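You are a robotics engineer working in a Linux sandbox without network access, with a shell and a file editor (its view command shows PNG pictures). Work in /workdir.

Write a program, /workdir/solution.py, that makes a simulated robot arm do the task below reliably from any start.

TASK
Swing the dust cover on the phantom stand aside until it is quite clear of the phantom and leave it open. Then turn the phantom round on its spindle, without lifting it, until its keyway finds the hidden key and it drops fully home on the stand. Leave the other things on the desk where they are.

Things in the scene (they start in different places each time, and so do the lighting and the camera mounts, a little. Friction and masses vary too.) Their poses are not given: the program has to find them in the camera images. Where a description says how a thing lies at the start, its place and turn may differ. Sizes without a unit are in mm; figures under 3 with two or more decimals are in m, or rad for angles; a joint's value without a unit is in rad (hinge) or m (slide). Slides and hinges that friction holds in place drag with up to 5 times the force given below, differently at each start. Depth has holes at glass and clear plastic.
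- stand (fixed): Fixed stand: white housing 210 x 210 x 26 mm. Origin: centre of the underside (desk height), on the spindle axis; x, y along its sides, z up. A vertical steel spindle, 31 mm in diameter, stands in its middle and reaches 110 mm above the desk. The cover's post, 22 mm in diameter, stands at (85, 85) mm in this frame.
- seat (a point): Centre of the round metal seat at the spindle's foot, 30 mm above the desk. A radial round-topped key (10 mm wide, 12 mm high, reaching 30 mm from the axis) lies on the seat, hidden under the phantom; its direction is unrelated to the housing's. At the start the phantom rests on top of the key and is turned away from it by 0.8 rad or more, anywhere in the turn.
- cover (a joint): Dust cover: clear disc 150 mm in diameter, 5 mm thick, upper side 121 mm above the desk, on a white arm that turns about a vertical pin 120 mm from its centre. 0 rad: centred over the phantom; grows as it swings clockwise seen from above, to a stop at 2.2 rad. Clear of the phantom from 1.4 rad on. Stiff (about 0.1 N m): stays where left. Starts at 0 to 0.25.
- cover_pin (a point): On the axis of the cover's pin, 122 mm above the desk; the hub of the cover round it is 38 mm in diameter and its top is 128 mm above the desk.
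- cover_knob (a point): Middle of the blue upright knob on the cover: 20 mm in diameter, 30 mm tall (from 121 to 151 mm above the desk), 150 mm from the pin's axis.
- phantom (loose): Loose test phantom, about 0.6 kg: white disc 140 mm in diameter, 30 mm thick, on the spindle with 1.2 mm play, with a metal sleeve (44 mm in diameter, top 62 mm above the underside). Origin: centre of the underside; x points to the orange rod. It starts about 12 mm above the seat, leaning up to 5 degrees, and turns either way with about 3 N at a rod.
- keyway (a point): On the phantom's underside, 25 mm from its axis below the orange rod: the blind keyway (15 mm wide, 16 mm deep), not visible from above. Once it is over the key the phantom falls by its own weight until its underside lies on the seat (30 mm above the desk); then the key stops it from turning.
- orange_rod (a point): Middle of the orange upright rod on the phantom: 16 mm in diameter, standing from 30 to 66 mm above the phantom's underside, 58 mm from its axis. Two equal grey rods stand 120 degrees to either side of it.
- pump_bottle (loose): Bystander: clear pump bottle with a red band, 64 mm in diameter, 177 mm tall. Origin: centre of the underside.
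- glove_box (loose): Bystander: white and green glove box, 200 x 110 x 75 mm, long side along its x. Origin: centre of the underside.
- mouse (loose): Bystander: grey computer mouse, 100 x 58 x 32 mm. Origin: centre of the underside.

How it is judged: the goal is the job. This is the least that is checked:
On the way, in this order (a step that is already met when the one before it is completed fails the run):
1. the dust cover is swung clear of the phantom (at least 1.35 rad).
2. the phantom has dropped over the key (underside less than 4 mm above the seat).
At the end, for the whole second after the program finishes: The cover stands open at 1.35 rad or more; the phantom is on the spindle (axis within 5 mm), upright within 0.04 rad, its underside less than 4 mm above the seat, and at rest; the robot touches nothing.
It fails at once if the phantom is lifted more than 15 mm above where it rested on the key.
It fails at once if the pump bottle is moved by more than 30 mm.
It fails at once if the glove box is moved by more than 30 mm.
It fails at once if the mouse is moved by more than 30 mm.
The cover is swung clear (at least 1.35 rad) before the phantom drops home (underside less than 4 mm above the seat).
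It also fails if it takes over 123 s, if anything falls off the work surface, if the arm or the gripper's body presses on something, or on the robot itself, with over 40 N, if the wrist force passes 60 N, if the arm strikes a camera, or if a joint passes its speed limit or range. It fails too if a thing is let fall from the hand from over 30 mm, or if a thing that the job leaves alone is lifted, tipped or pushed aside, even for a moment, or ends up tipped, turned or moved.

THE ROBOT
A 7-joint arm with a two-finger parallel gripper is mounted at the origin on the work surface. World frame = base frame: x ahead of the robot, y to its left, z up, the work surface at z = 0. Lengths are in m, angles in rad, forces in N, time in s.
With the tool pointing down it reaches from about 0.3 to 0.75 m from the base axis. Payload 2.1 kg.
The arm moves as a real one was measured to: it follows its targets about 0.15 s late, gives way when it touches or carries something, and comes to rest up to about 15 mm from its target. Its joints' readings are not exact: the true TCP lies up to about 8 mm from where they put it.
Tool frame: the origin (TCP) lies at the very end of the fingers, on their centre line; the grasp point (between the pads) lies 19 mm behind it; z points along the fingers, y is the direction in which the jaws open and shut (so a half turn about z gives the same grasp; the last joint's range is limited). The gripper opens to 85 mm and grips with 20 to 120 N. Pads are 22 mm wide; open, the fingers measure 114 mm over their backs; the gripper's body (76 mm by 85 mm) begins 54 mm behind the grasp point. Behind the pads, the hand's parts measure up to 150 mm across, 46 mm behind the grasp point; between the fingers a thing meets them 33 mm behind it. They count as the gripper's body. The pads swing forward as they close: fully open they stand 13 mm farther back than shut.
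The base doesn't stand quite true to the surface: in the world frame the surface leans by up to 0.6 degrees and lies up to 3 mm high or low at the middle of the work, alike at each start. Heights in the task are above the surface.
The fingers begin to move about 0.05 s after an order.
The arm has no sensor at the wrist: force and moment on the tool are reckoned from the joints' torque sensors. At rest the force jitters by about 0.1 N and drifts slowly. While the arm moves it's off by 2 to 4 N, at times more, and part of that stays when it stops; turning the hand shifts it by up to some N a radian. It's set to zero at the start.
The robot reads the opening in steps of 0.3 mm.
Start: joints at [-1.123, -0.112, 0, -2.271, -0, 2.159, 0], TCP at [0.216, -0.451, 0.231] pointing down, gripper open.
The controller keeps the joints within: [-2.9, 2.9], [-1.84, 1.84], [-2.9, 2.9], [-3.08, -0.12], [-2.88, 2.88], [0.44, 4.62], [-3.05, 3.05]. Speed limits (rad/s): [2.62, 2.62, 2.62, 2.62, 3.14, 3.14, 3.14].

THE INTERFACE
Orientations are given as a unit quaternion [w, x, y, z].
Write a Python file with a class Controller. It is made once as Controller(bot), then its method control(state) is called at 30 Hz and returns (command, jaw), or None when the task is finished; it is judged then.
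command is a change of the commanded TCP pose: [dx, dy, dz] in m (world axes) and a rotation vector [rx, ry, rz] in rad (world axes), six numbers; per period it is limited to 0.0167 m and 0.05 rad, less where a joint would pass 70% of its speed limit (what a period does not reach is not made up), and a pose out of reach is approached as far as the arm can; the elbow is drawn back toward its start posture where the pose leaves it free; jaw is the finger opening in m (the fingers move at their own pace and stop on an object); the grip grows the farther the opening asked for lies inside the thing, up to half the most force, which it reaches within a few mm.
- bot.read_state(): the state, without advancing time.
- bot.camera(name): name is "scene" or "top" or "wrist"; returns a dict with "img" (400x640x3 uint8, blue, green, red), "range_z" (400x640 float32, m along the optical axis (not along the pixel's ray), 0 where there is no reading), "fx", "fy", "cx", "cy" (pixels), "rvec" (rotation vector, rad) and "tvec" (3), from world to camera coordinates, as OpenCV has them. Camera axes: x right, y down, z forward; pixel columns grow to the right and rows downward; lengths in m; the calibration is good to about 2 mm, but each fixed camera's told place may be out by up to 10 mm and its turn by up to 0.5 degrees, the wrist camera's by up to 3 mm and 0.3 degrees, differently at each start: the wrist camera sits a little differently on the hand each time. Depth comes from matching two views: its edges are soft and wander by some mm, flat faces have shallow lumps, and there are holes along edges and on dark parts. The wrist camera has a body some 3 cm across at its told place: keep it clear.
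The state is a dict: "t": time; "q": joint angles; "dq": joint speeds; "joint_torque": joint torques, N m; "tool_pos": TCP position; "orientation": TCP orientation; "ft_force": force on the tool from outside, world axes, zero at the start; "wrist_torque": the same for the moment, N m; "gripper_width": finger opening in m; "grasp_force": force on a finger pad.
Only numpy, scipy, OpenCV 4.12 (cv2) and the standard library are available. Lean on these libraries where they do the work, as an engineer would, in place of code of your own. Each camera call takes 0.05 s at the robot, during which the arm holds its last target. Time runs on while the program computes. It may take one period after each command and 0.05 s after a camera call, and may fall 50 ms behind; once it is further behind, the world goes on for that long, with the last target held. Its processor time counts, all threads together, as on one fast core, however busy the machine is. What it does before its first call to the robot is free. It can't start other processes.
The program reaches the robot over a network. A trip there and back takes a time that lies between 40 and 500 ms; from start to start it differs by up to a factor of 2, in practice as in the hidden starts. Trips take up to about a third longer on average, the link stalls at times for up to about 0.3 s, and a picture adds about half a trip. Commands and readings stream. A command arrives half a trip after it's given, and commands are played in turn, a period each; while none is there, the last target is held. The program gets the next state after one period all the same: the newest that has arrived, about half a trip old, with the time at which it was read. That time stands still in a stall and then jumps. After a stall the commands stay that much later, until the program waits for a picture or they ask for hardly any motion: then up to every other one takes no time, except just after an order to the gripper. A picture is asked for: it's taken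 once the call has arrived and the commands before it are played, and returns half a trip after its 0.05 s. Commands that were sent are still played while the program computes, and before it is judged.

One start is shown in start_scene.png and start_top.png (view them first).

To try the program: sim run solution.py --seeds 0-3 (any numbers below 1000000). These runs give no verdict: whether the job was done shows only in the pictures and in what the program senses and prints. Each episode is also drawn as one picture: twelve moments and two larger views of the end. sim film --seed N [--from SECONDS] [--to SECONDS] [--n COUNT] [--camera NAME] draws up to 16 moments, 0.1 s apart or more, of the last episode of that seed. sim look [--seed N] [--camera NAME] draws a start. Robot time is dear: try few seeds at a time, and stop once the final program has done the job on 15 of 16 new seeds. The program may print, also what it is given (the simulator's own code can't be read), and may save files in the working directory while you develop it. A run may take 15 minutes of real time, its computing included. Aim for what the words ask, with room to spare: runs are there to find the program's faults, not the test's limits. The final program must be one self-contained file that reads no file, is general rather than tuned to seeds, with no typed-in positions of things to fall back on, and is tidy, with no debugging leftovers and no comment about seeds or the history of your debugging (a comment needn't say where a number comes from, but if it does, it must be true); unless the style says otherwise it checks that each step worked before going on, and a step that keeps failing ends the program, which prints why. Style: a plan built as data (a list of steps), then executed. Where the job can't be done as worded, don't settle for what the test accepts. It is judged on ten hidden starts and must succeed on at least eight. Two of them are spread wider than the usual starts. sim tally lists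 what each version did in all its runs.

View /workdir/start_scene.png

View /workdir/start_top.png

```bash
cd /workdir; ls -la; sim --help; sim run --help; sim look --help; sim film --help; nproc; python3 --version
```

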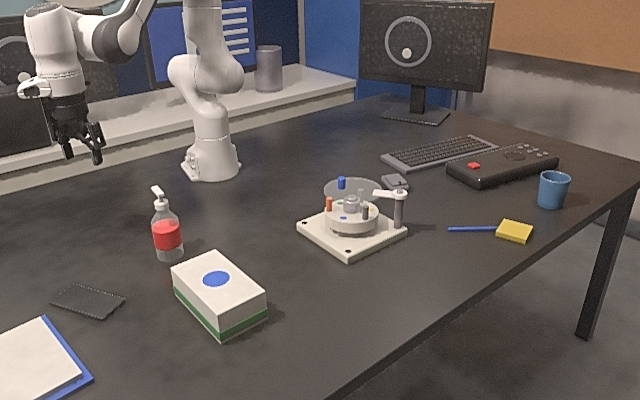

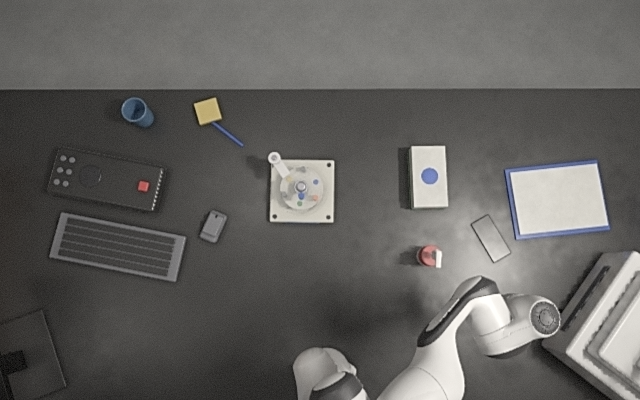

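```text
total 732
drwxr-xr-x  3 agent agent   4096 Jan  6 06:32 .
drwxr-xr-x 23 root  root    4096 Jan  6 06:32 ..
drwxr-xr-x  2 agent agent   4096 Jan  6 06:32 pics
-rw-r--r--  1 agent agent 385020 Jan  1  1970 start_scene.png
-rw-r--r--  1 agent agent 350235 Jan  1  1970 start_top.png
usage: sim [-h] {run,look,film,tally} ...

positional arguments:
  {run,look,film,tally}

options:
  -h, --help            show this help message and exit
usage: sim run [-h] [--seeds SEEDS] [--film] program

positional arguments:
  program

options:
  -h, --help     show this help message and exit
  --seeds SEEDS
  --film
usage: sim look [-h] [--seed SEED] [--camera CAMERA]

options:
  -h, --help       show this help message and exit
  --seed SEED
  --camera CAMERA
usage: sim film [-h] [--seed SEED] [--from START] [--to STOP] [--n N]
                [--camera CAMERA]

options:
  -h, --help       show this help message and exit
  --seed SEED
  --from START
  --to STOP
  --n N
  --camera CAMERA
4
Python 3.13.15
```

```bash
cd /workdir; ls pics; for s in 1 2 3; do sim look --seed $s --camera top; done; sim look --seed 1 --camera wrist; sim tally; python3 -c "
import cv2
a=cv2.imread('start_scene.png');b=cv2.imread('start_top.png')
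cv2.imwrite('/tmp/z.png',cv2.hconcat([cv2.resize(a[160:280,290:420],None,fx=6,fy=6,interpolation=cv2.INTER_CUBIC),cv2.resize(b[130:250,240:360],None,fx=6,fy=6,interpolation=cv2.INTER_CUBIC)]))"; python3 -c "import matplotlib"
```

View /tmp/z.png

```text
picture: /workdir/pics/look_1.png
picture: /workdir/pics/look_2.png
picture: /workdir/pics/look_3.png
picture: /workdir/pics/look_4.png
no runs yet
Traceback (most recent call last):
  File "<string>", line 1, in <module>
    import matplotlib
ModuleNotFoundError: No module named 'matplotlib'
```

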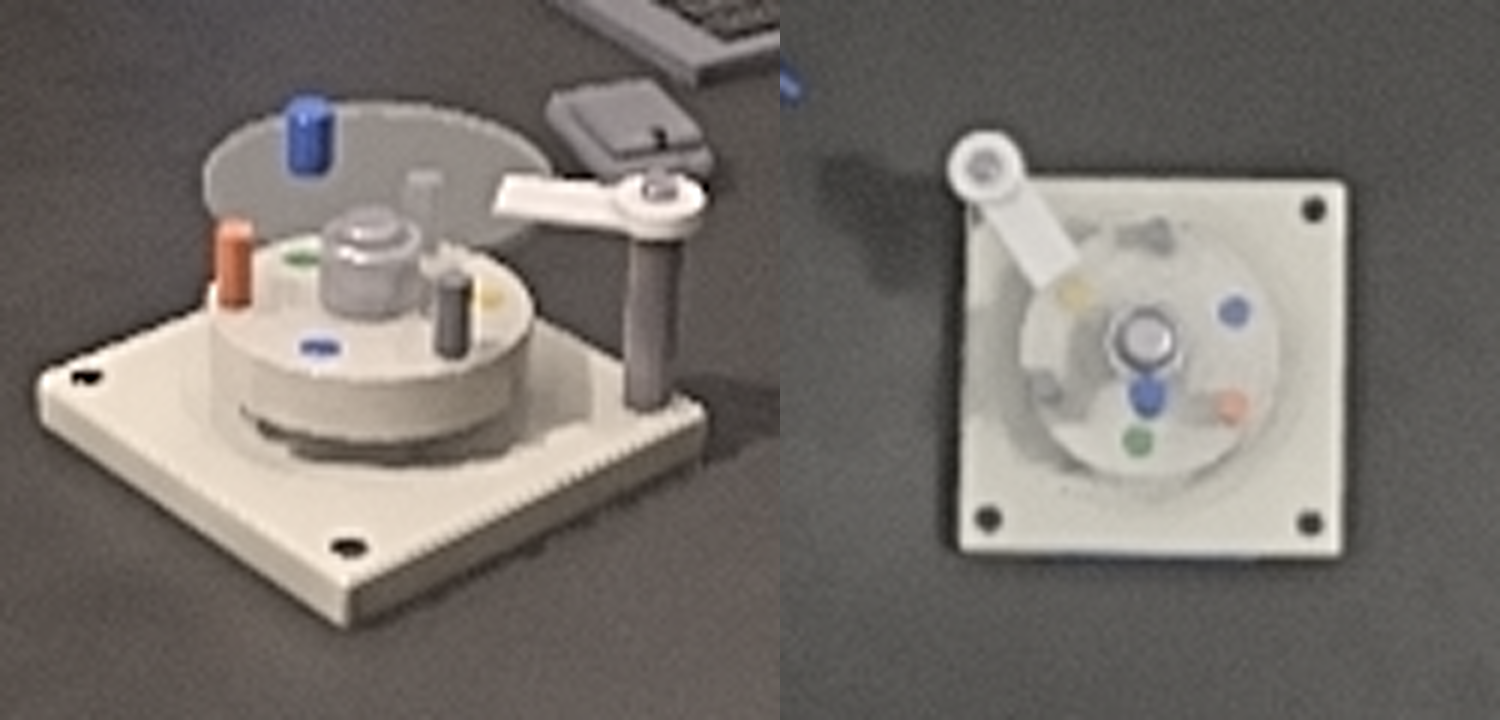

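```bash
cd /workdir; python3 -c "
import cv2
L=[cv2.imread(f'pics/look_{i}.png') for i in (1,2,3,4)]
print([l.shape for l in L])
cv2.imwrite('/tmp/z.png',cv2.vconcat([cv2.hconcat(L[:2]),cv2.hconcat(L[2:])]))"
```

View /tmp/z.png

```text
[(400, 640, 3), (400, 640, 3), (400, 640, 3), (400, 640, 3)]
```

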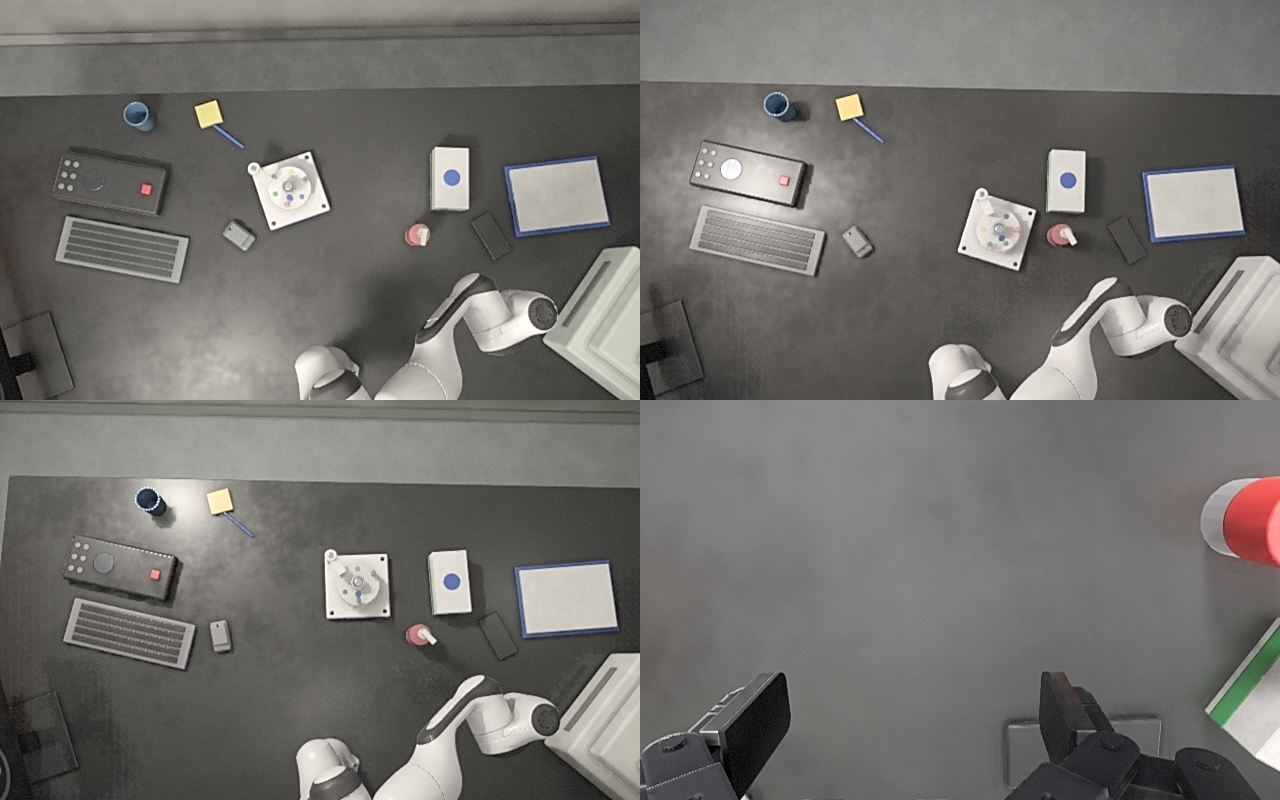

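```bash
cd /workdir; mkdir -p data; cat > probe0.py <<'E'
import pickle, os, numpy as np
class Controller:
    def __init__(s,bot): s.bot=bot
    def control(s,st):
        d={n:s.bot.camera(n) for n in ("top","scene","wrist")}
        d['state']=st; d['after']=s.bot.read_state()
        k=len([f for f in os.listdir('/workdir/data') if f.startswith('p0_')])
        pickle.dump(d,open('/workdir/data/p0_%d_%d.pkl'%(k,int(d['top']['img'].sum()%1000)),'wb'))
        print(st, d['after']['t'])
        return None
E
time sim run probe0.py --seeds 0-5; ls data pics
```

```text
seed 0: ran (2.45 s)
  peaks (forces smoothed over 0.04 s; joint_speed as a share of its limit): {'wrist_N': 0.05, 'joint_speed': 0.0}
  printed:
    {'t': 0.0, 'q': array([-1.12301194e+00, -1.06627524e-01,  2.26596229e-05, -2.26997166e+00,
           -2.61277762e-07,  2.15931017e+00,  2.23566009e-05]), 'dq': array([-0.00091261, -0.00044152, -0.00075993, -0.00015808,  0.00054017,
            0.00110093,  0.00013573]), 'joint_torque': array([ -0.11200006, -27.79347568,  -0.18745393,  23.42441186,
             0.65609837,   2.52231008,  -0.06637189]), 'tool_pos': array([ 0.21644233, -0.45059075,  0.22921328]), 'orientation': array([-0.00107282,  0.84645256, -0.53246032, -0.00170801]), 'ft_force': array([0., 0., 0.]), 'wrist_torque': array([-0.00283549, -0.0018341 , -0.00426503]), 'grasp_force': 0.0, 'gripper_width': 0.085466} 1.0417
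seed 1: ran (2.23 s)
  peaks (forces smoothed over 0.04 s; joint_speed as a share of its limit): {'wrist_N': 0.05, 'joint_speed': 0.0}
  printed:
    {'t': 0.0, 'q': array([-1.12299760e+00, -1.06614387e-01,  2.66795964e-06, -2.26998593e+00,
            3.78823057e-06,  2.15934809e+00, -5.97790230e-06]), 'dq': array([-0.00078095, -0.00010714,  0.00095787,  0.00062083,  0.00065319,
            0.0004175 ,  0.00039368]), 'joint_torque': array([ -0.10837567, -27.76650676,  -0.17448899,  23.45651534,
             0.68012194,   2.53266803,  -0.06679415]), 'tool_pos': array([ 0.21644209, -0.4505944 ,  0.22920356]), 'orientation': array([-0.00107237,  0.84645804, -0.53245163, -0.00170208]), 'ft_force': array([0., 0., 0.]), 'wrist_torque': array([ 0.00420878, -0.00962948,  0.00284898]), 'grasp_force': 0.0, 'gripper_width': 0.085466} 0.85
seed 2: ran (2.78 s)
  peaks (forces smoothed over 0.04 s; joint_speed as a share of its limit): {'wrist_N': 0.05, 'joint_speed': 0.0}
  printed:
    {'t': 0.0, 'q': array([-1.12297830e+00, -1.06613896e-01,  1.18877586e-05, -2.26997300e+00,
           -1.18080865e-05,  2.15935959e+00,  3.57562823e-06]), 'dq': array([ 5.49021962e-04,  2.52096149e-04,  5.25319059e-04, -8.14474028e-04,
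            5.42038430e-04, -4.19080094e-05,  1.15361383e-04]), 'joint_torque': array([ -0.11248659, -27.79126117,  -0.21479617,  23.42411769,
             0.66348679,   2.52414042,  -0.09554304]), 'tool_pos': array([ 0.216456  , -0.45059737,  0.22921015]), 'orientation': array([-0.00106007,  0.84646541, -0.53243996, -0.00169568]), 'ft_force': array([0., 0., 0.]), 'wrist_torque': array([ 0.00105997,  0.00552991, -0.0030118 ]), 'grasp_force': 0.0, 'gripper_width': 0.085466} 1.3333
seed 3: ran (2.44 s)
  peaks (forces smoothed over 0.04 s; joint_speed as a share of its limit): {'wrist_N': 0.05, 'joint_speed': 0.0}
  printed:
    {'t': 0.0, 'q': array([-1.12299221e+00, -1.06616475e-01, -2.43012018e-06, -2.26997463e+00,
            2.30818435e-05,  2.15934053e+00,  8.09591404e-06]), 'dq': array([ 7.90413786e-05,  4.29794832e-04, -1.91938299e-04, -6.04839606e-04,
            1.05827080e-04, -8.13762895e-04, -2.05375645e-06]), 'joint_torque': array([ -0.08510611, -27.77974451,  -0.200716  ,  23.39948825,
             0.66278565,   2.53979386,  -0.06116562]), 'tool_pos': array([ 0.21644676, -0.4505954 ,  0.22920905]), 'orientation': array([-0.00107782,  0.84645153, -0.532462  , -0.00169521]), 'ft_force': array([0., 0., 0.]), 'wrist_torque': array([-0.00280112, -0.00389407, -0.0059547 ]), 'grasp_force': 0.0, 'gripper_width': 0.085466} 1.0333
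seed 4: ran (2.39 s)
  peaks (forces smoothed over 0.04 s; joint_speed as a share of its limit): {'wrist_N': 0.05, 'joint_speed': 0.0}
  printed:
    {'t': 0.0, 'q': array([-1.12299422e+00, -1.06613783e-01,  7.83975216e-06, -2.26996314e+00,
            6.77853996e-06,  2.15933956e+00, -2.30122077e-05]), 'dq': array([-2.72564879e-04, -4.68455106e-04, -4.27607201e-04,  5.42697157e-05,
            4.51146320e-04, -4.46288443e-04, -4.38822203e-06]), 'joint_torque': array([ -0.10280833, -27.81308725,  -0.21057132,  23.42906348,
             0.65051716,   2.55964446,  -0.10207626]), 'tool_pos': array([ 0.21644952, -0.4505989 ,  0.22921281]), 'orientation': array([-0.00106956,  0.84646441, -0.53244153, -0.00169578]), 'ft_force': array([0., 0., 0.]), 'wrist_torque': array([ 0.01106037, -0.00794402,  0.01187757]), 'grasp_force': 0.0, 'gripper_width': 0.085466} 0.9917
seed 5: ran (2.45 s)
  peaks (forces smoothed over 0.04 s; joint_speed as a share of its limit): {'wrist_N': 0.05, 'joint_speed': 0.0}
  printed:
    {'t': 0.0, 'q': array([-1.12299113e+00, -1.06628983e-01,  4.11229919e-06, -2.26999649e+00,
            9.50173296e-06,  2.15932154e+00, -2.73540098e-05]), 'dq': array([-0.00045386, -0.00086674,  0.00025954, -0.00017211,  0.0005027 ,
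           -0.0014015 , -0.00052641]), 'joint_torque': array([ -0.09155966, -27.81963754,  -0.18585387,  23.38707462,
             0.64565055,   2.51744273,  -0.05536628]), 'tool_pos': array([ 0.21644207, -0.45058283,  0.22920379]), 'orientation': array([-0.00108032,  0.84646497, -0.53244057, -0.00171037]), 'ft_force': array([0., 0., 0.]), 'wrist_torque': array([-0.00093473,  0.00250197,  0.00401069]), 'grasp_force': 0.0, 'gripper_width': 0.085466} 1.0417
6 run
data:
p0_0_344.pkl
p0_1_44.pkl
p0_2_550.pkl
p0_3_796.pkl
p0_4_835.pkl
p0_5_352.pkl

pics:
look_1.png
look_2.png
look_3.png
look_4.png

real	0m9.744s
user	0m0.029s
sys	0m0.007s
```

```bash
cd /workdir; cat > /tmp/v.py <<'E'
import pickle,glob,cv2,numpy as np
from scipy.spatial.transform import Rotation as Ro
np.set_printoptions(precision=4,suppress=True)
def cloud(c):
    v,u=np.mgrid[:400,:640]; z=c['range_z']
    P=np.stack([(u-c['cx'])/c['fx']*z,(v-c['cy'])/c['fy']*z,z],-1)
    R=cv2.Rodrigues(np.array(c['rvec'],float))[0]
    return (P-np.ravel(c['tvec']))@R
rows=[]
for f in sorted(glob.glob('data/p0_*')):
    d=pickle.load(open(f,'rb'))
    for n in ('top','scene','wrist'):
        c=d[n];R=cv2.Rodrigues(np.array(c['rvec'],float))[0];o=-R.T@np.ravel(c['tvec'])
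        print(n,c['fx'],c['fy'],c['cx'],c['cy'],o, c['range_z'][c['range_z']>0].min())
    s=d['state'];Rt=Ro.from_quat(s['orientation'],scalar_first=True).as_matrix()
    print(Rt.T@(o-s['tool_pos']));print(Rt.T@R.T)
    r=[]
    for n in ('top','scene'):
        c=d[n];W=cloud(c);h=np.clip((W[...,2]+.02)/.2*255,0,255).astype(np.uint8)
        h=cv2.applyColorMap(h,cv2.COLORMAP_TURBO);h[c['range_z']==0]=0
        r.append(h)
    c=d['wrist'];h=cv2.applyColorMap(np.clip(c['range_z']/.4*255,0,255).astype(np.uint8),cv2.COLORMAP_TURBO);h[c['range_z']==0]=0;r.append(h)
    rows.append(cv2.hconcat(r))
print(Rt)
cv2.imwrite('/tmp/z.png',cv2.vconcat(rows[:3]))
E
python3 /tmp/v.py
```

View /tmp/z.png

```text
top 478.3758969717965 478.3758969717965 327.63804613885725 202.86274328611648 [0.3131 0.0008 1.6053] 0.83460754
scene 497.0200755754827 497.0200755754827 316.3675691448444 193.00129281570108 [ 1.3815 -0.7254  0.6723] 0.7864983
wrist 421.6226108298868 421.6226108298868 319.3719731774706 199.9574444402187 [ 0.1998 -0.3827  0.372 ] 0.07208185
[-0.069  -0.0144 -0.1425]
[[ 0.0007  0.9619  0.2735]
 [-1.      0.0008 -0.0003]
 [-0.0005 -0.2735  0.9619]]
top 478.3758969717965 478.3758969717965 327.63804613885725 202.86274328611648 [ 0.3406 -0.0007  1.6152] 0.8454512
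scene 497.0200755754827 497.0200755754827 316.3675691448444 193.00129281570108 [ 1.3954 -0.7103  0.6979] 0.80231005
wrist 421.6226108298868 421.6226108298868 319.3719731774706 199.9574444402187 [ 0.1998 -0.3827  0.372 ] 0.07027061
[-0.069  -0.0144 -0.1425]
[[ 0.0007  0.9619  0.2735]
 [-1.      0.0008 -0.0002]
 [-0.0004 -0.2735  0.9619]]
top 478.3758969717965 478.3758969717965 327.63804613885725 202.86274328611648 [0.328  0.0159 1.6151] 0.8422965
scene 497.0200755754827 497.0200755754827 316.3675691448444 193.00129281570108 [ 1.3949 -0.6958  0.6964] 0.8178899
wrist 421.6226108298868 421.6226108298868 319.3719731774706 199.9574444402187 [ 0.1998 -0.3827  0.372 ] 0.07306074
[-0.069  -0.0144 -0.1425]
[[ 0.0007  0.9619  0.2735]
 [-1.      0.0008 -0.0003]
 [-0.0005 -0.2735  0.9619]]
top 478.3758969717965 478.3758969717965 327.63804613885725 202.86274328611648 [ 0.3356 -0.0112  1.5874] 0.8234468
scene 497.0200755754827 497.0200755754827 316.3675691448444 193.00129281570108 [ 1.3768 -0.7052  0.7145] 0.8048684
wrist 421.6226108298868 421.6226108298868 319.3719731774706 199.9574444402187 [ 0.1998 -0.3827  0.372 ] 0.07250308
[-0.069  -0.0144 -0.1425]
[[ 0.0007  0.9619  0.2735]
 [-1.      0.0008 -0.0003]
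 [-0.0005 -0.2735  0.9619]]
top 478.3758969717965 478.3758969717965 327.63804613885725 202.86274328611648 [0.3252 0.0114 1.5958] 0.83199835
scene 497.0200755754827 497.0200755754827 316.3675691448444 193.00129281570108 [ 1.3851 -0.7148  0.6987] 0.7965584
wrist 421.6226108298868 421.6226108298868 319.3719731774706 199.9574444402187 [ 0.1998 -0.3827  0.372 ] 0.06673302
[-0.069  -0.0144 -0.1425]
[[ 0.0007  0.9619  0.2735]
 [-1.      0.0008 -0.0002]
 [-0.0005 -0.2735  0.9619]]
top 478.3758969717965 478.3758969717965 327.63804613885725 202.86274328611648 [ 0.315  -0.0129  1.6069] 0.84597665
scene 497.0200755754827 497.0200755754827 316.3675691448444 193.00129281570108 [ 1.3925 -0.6865  0.701 ] 0.8148184
wrist 421.6226108298868 421.6226108298868 319.3719731774706 199.9574444402187 [ 0.1998 -0.3827  0.372 ] 0.069615856
[-0.069  -0.0144 -0.1425]
[[ 0.0007  0.9619  0.2735]
 [-1.      0.0008 -0.0002]
 [-0.0005 -0.2735  0.9619]]
[[ 0.433  -0.9014 -0.0017]
 [-0.9014 -0.433   0.0036]
 [-0.004  -0.     -1.    ]]
```

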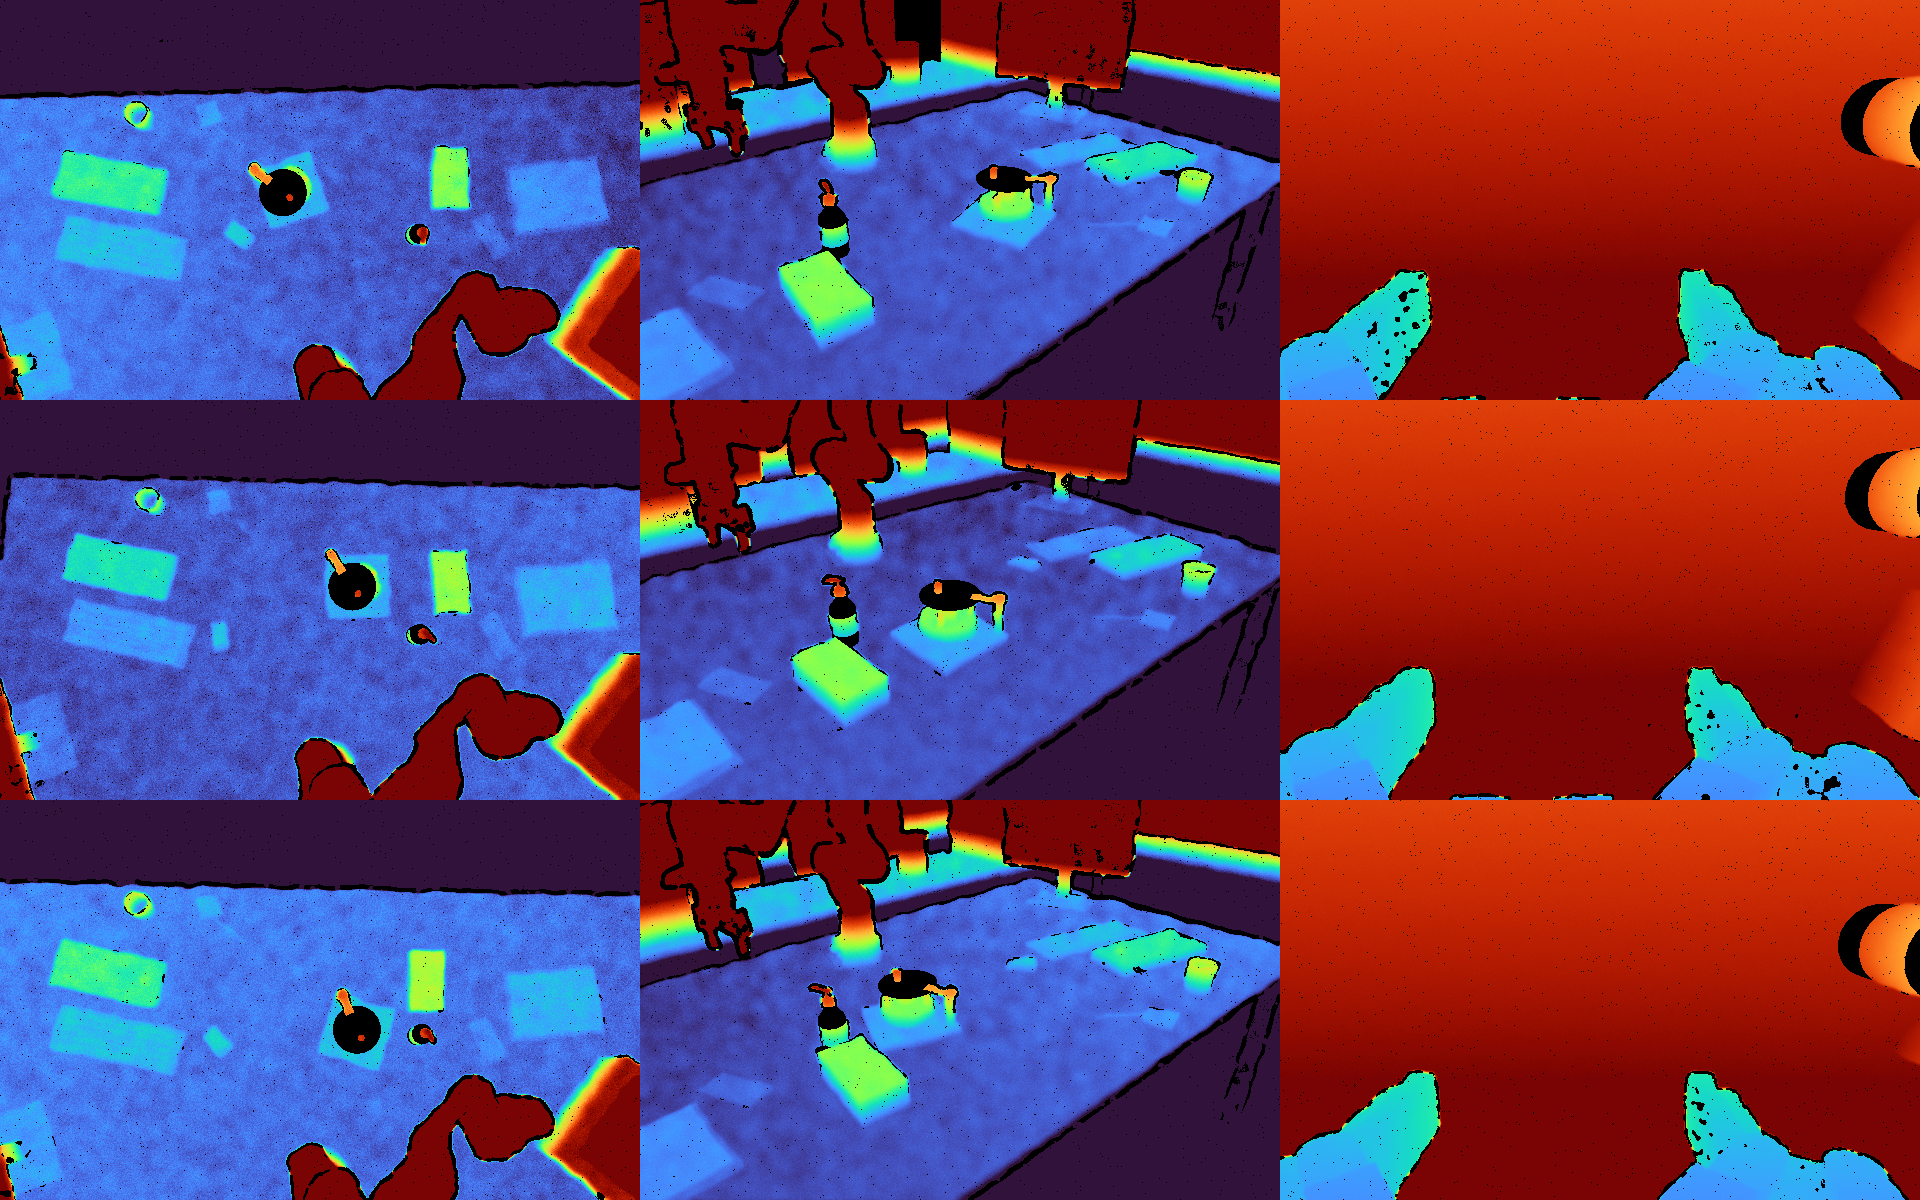

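```bash
cd /workdir; cat > probe1.py <<'E'
import pickle, os, numpy as np, cv2
from scipy.spatial.transform import Rotation as Ro
def down(yaw): return Ro.from_euler('z',yaw)*Ro.from_euler('x',np.pi)
class Controller:
    def __init__(s,bot):
        s.bot=bot; s.g=s.run(); s.log=[]; s.pics=[]; s.p=None; s.jaw=.085
    def control(s,st):
        s.st=st
        if s.p is None:
            s.p=np.array(st['tool_pos']); s.R=Ro.from_quat(st['orientation'],scalar_first=True)
        try: p,R=next(s.g)
        except StopIteration:
            pickle.dump((s.log,s.pics),open('/workdir/data/p1_%d.pkl'%(s.pics[0]['img'].sum()%1000),'wb')); return None
        c=np.r_[p-s.p,(R*s.R.inv()).as_rotvec()]; s.p,s.R=p,R
        s.log.append((st,p,R.as_quat()))
        return c,s.jaw
    def move(s,p,y0,y1,T):
        p0=s.p;n=int(T*30)
        for i in range(1,n+1):
            a=i/n;a=a*a*(3-2*a)
            yield p0+(p-p0)*a,down(y0+(y1-y0)*a)
    def hold(s,T):
        for i in range(int(T*30)): yield s.p,s.R
    def run(s):
        c=s.bot.camera('top'); s.pics.append(c)
        m=cv2.morphologyEx((c['range_z']==0).astype(np.uint8),cv2.MORPH_CLOSE,np.ones((1,1)))
        n,l,stt,cen=cv2.connectedComponentsWithStats(cv2.morphologyEx(m,cv2.MORPH_OPEN,np.ones((9,9))))
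        k=1+np.argmax(stt[1:,4]);u,v=cen[k]
        R=cv2.Rodrigues(np.array(c['rvec'],float))[0];o=-R.T@np.ravel(c['tvec'])
        d=R.T@[(u-c['cx'])/c['fx'],(v-c['cy'])/c['fy'],1];C=o+d*(.121-o[2])/d[2];print(C)
        yield from s.move(np.r_[C[:2]+[.03,.015],.27],-1.123,0,4)
        yield from s.hold(1.5); s.pics.append(s.bot.camera('wrist'))
        yield from s.move(np.r_[C[:2]+[.05,.015],.20],0,0,1.5)
        yield from s.hold(1.5); s.pics.append(s.bot.camera('wrist'))
        s.jaw=.04
        P=lambda a:np.r_[C[:2]+.058*np.array([np.cos(a),np.sin(a)]),.19]
        yield from s.move(P(-2.5),0,-2.5,3)
        yield from s.hold(1.5); s.pics.append(s.bot.camera('wrist'))
        for a in np.arange(-2.5,2.5,.3/30): yield P(a),down(a)
        yield from s.hold(1.5); s.pics.append(s.bot.camera('wrist'))
E
time sim run probe1.py --seeds 1-2; ls data pics
```

```text
seed 1: ran (34.09 s)
  peaks (forces smoothed over 0.04 s; joint_speed as a share of its limit): {'wrist_N': 0.64, 'joint_speed': 0.39}
  printed:
    [0.55216518 0.14994397 0.121     ]
seed 2: ran (35.14 s)
  peaks (forces smoothed over 0.04 s; joint_speed as a share of its limit): {'wrist_N': 0.43, 'joint_speed': 0.37}
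  printed:
    [ 0.44809597 -0.10046202  0.121     ]
seed 1 drawn, picture: /workdir/pics/film_8_1.png
seed 2 drawn, picture: /workdir/pics/film_8_2.png
2 run
data:
p0_0_344.pkl
p0_1_44.pkl
p0_2_550.pkl
p0_3_796.pkl
p0_4_835.pkl
p0_5_352.pkl
p1_344.pkl
p1_550.pkl

pics:
film_8_1.png
film_8_2.png
look_1.png
look_2.png
look_3.png
look_4.png

real	0m43.964s
user	0m0.034s
sys	0m0.010s
```

```bash
cd /workdir; cat > /tmp/u.py <<'E'
import pickle,glob,cv2,numpy as np
from scipy.spatial.transform import Rotation as Ro
np.set_printoptions(precision=4,suppress=True,linewidth=200)
def cloud(c):
    v,u=np.mgrid[:400,:640]; z=c['range_z']
    P=np.stack([(u-c['cx'])/c['fx']*z,(v-c['cy'])/c['fy']*z,z],-1)
    R=cv2.Rodrigues(np.array(c['rvec'],float))[0]
    return (P-np.ravel(c['tvec']))@R
def hm(c):
    W=cloud(c);h=np.clip((W[...,2]+.02)/.2*255,0,255).astype(np.uint8)
    h=cv2.applyColorMap(h,cv2.COLORMAP_TURBO);h[c['range_z']==0]=0;return h
def plot(t,series,W=1500,H=220):
    ims=[]
    for name,Y in series:
        Y=np.asarray(Y).reshape(len(t),-1);im=np.full((H,W,3),255,np.uint8);lo,hi=Y.min(),Y.max()+1e-9
        X=((t-t[0])/(t[-1]-t[0])*(W-1))
        for s in range(0,int(t[-1])+1,5):
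            x=int((s-t[0])/(t[-1]-t[0])*(W-1));cv2.line(im,(x,0),(x,H),(220,)*3);cv2.putText(im,str(s),(x,H-3),0,.4,(0,0,0))
        y0=int((hi-0)/(hi-lo)*(H-1));cv2.line(im,(0,y0),(W,y0),(180,)*3)
        for k in range(Y.shape[1]):
            cv2.polylines(im,[np.c_[X,(hi-Y[:,k])/(hi-lo)*(H-1)].astype(np.int32)],False,[(0,0,255),(0,160,0),(255,0,0),(0,0,0)][k%4])
        cv2.putText(im,'%s [%.3g, %.3g]'%(name,lo,hi),(5,15),0,.5,(0,0,0));im[-1]=0;ims.append(im)
    return cv2.vconcat(ims)
E
cat > /tmp/v.py <<'E'
import sys;sys.path.insert(0,'/tmp')
from u import *
rows=[];pl=[]
for f in sorted(glob.glob('data/p1_*')):
    log,pics=pickle.load(open(f,'rb'))
    rows+=[cv2.hconcat([c['img'] for c in pics[1:4]]),cv2.hconcat([hm(c) for c in pics[1:4]])]
    t=np.arange(len(log))/30
    e=np.array([s['tool_pos']-p for s,p,q in log])*1e3
    er=np.array([(Ro.from_quat(s['orientation'],scalar_first=True)*Ro.from_quat(q).inv()).as_rotvec() for s,p,q in log])
    F=np.array([s['ft_force'] for s,p,q in log])
    pl.append(plot(t,[('err',np.clip(e,-15,15)),('rot',np.clip(er,-.1,.1)),('F',F)]))
    print([log[i][0]['q'] for i in (200,400,-1)])
cv2.imwrite('/tmp/z.png',cv2.vconcat(rows));cv2.imwrite('/tmp/y.png',cv2.vconcat(pl))
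E
python3 /tmp/v.py
```

View /tmp/z.png

View /tmp/y.png

```text
[array([ 0.1237,  0.2275,  0.1584, -1.8477, -0.0474,  2.06  ,  0.2984]), array([ 0.282 ,  0.0217, -0.058 , -2.2253, -0.0148,  2.2111,  2.7071]), array([ 0.3001,  0.0772,  0.0509, -2.1553, -0.0155,  2.1988, -2.1189])]
[array([-0.2949, -0.1432,  0.1146, -2.2786,  0.0372,  2.1246, -0.2033]), array([-0.393 , -0.2563,  0.0657, -2.5364,  0.0202,  2.2453,  2.1375]), array([-0.0711, -0.3072, -0.0903, -2.5917, -0.0241,  2.2646, -2.6143])]
```

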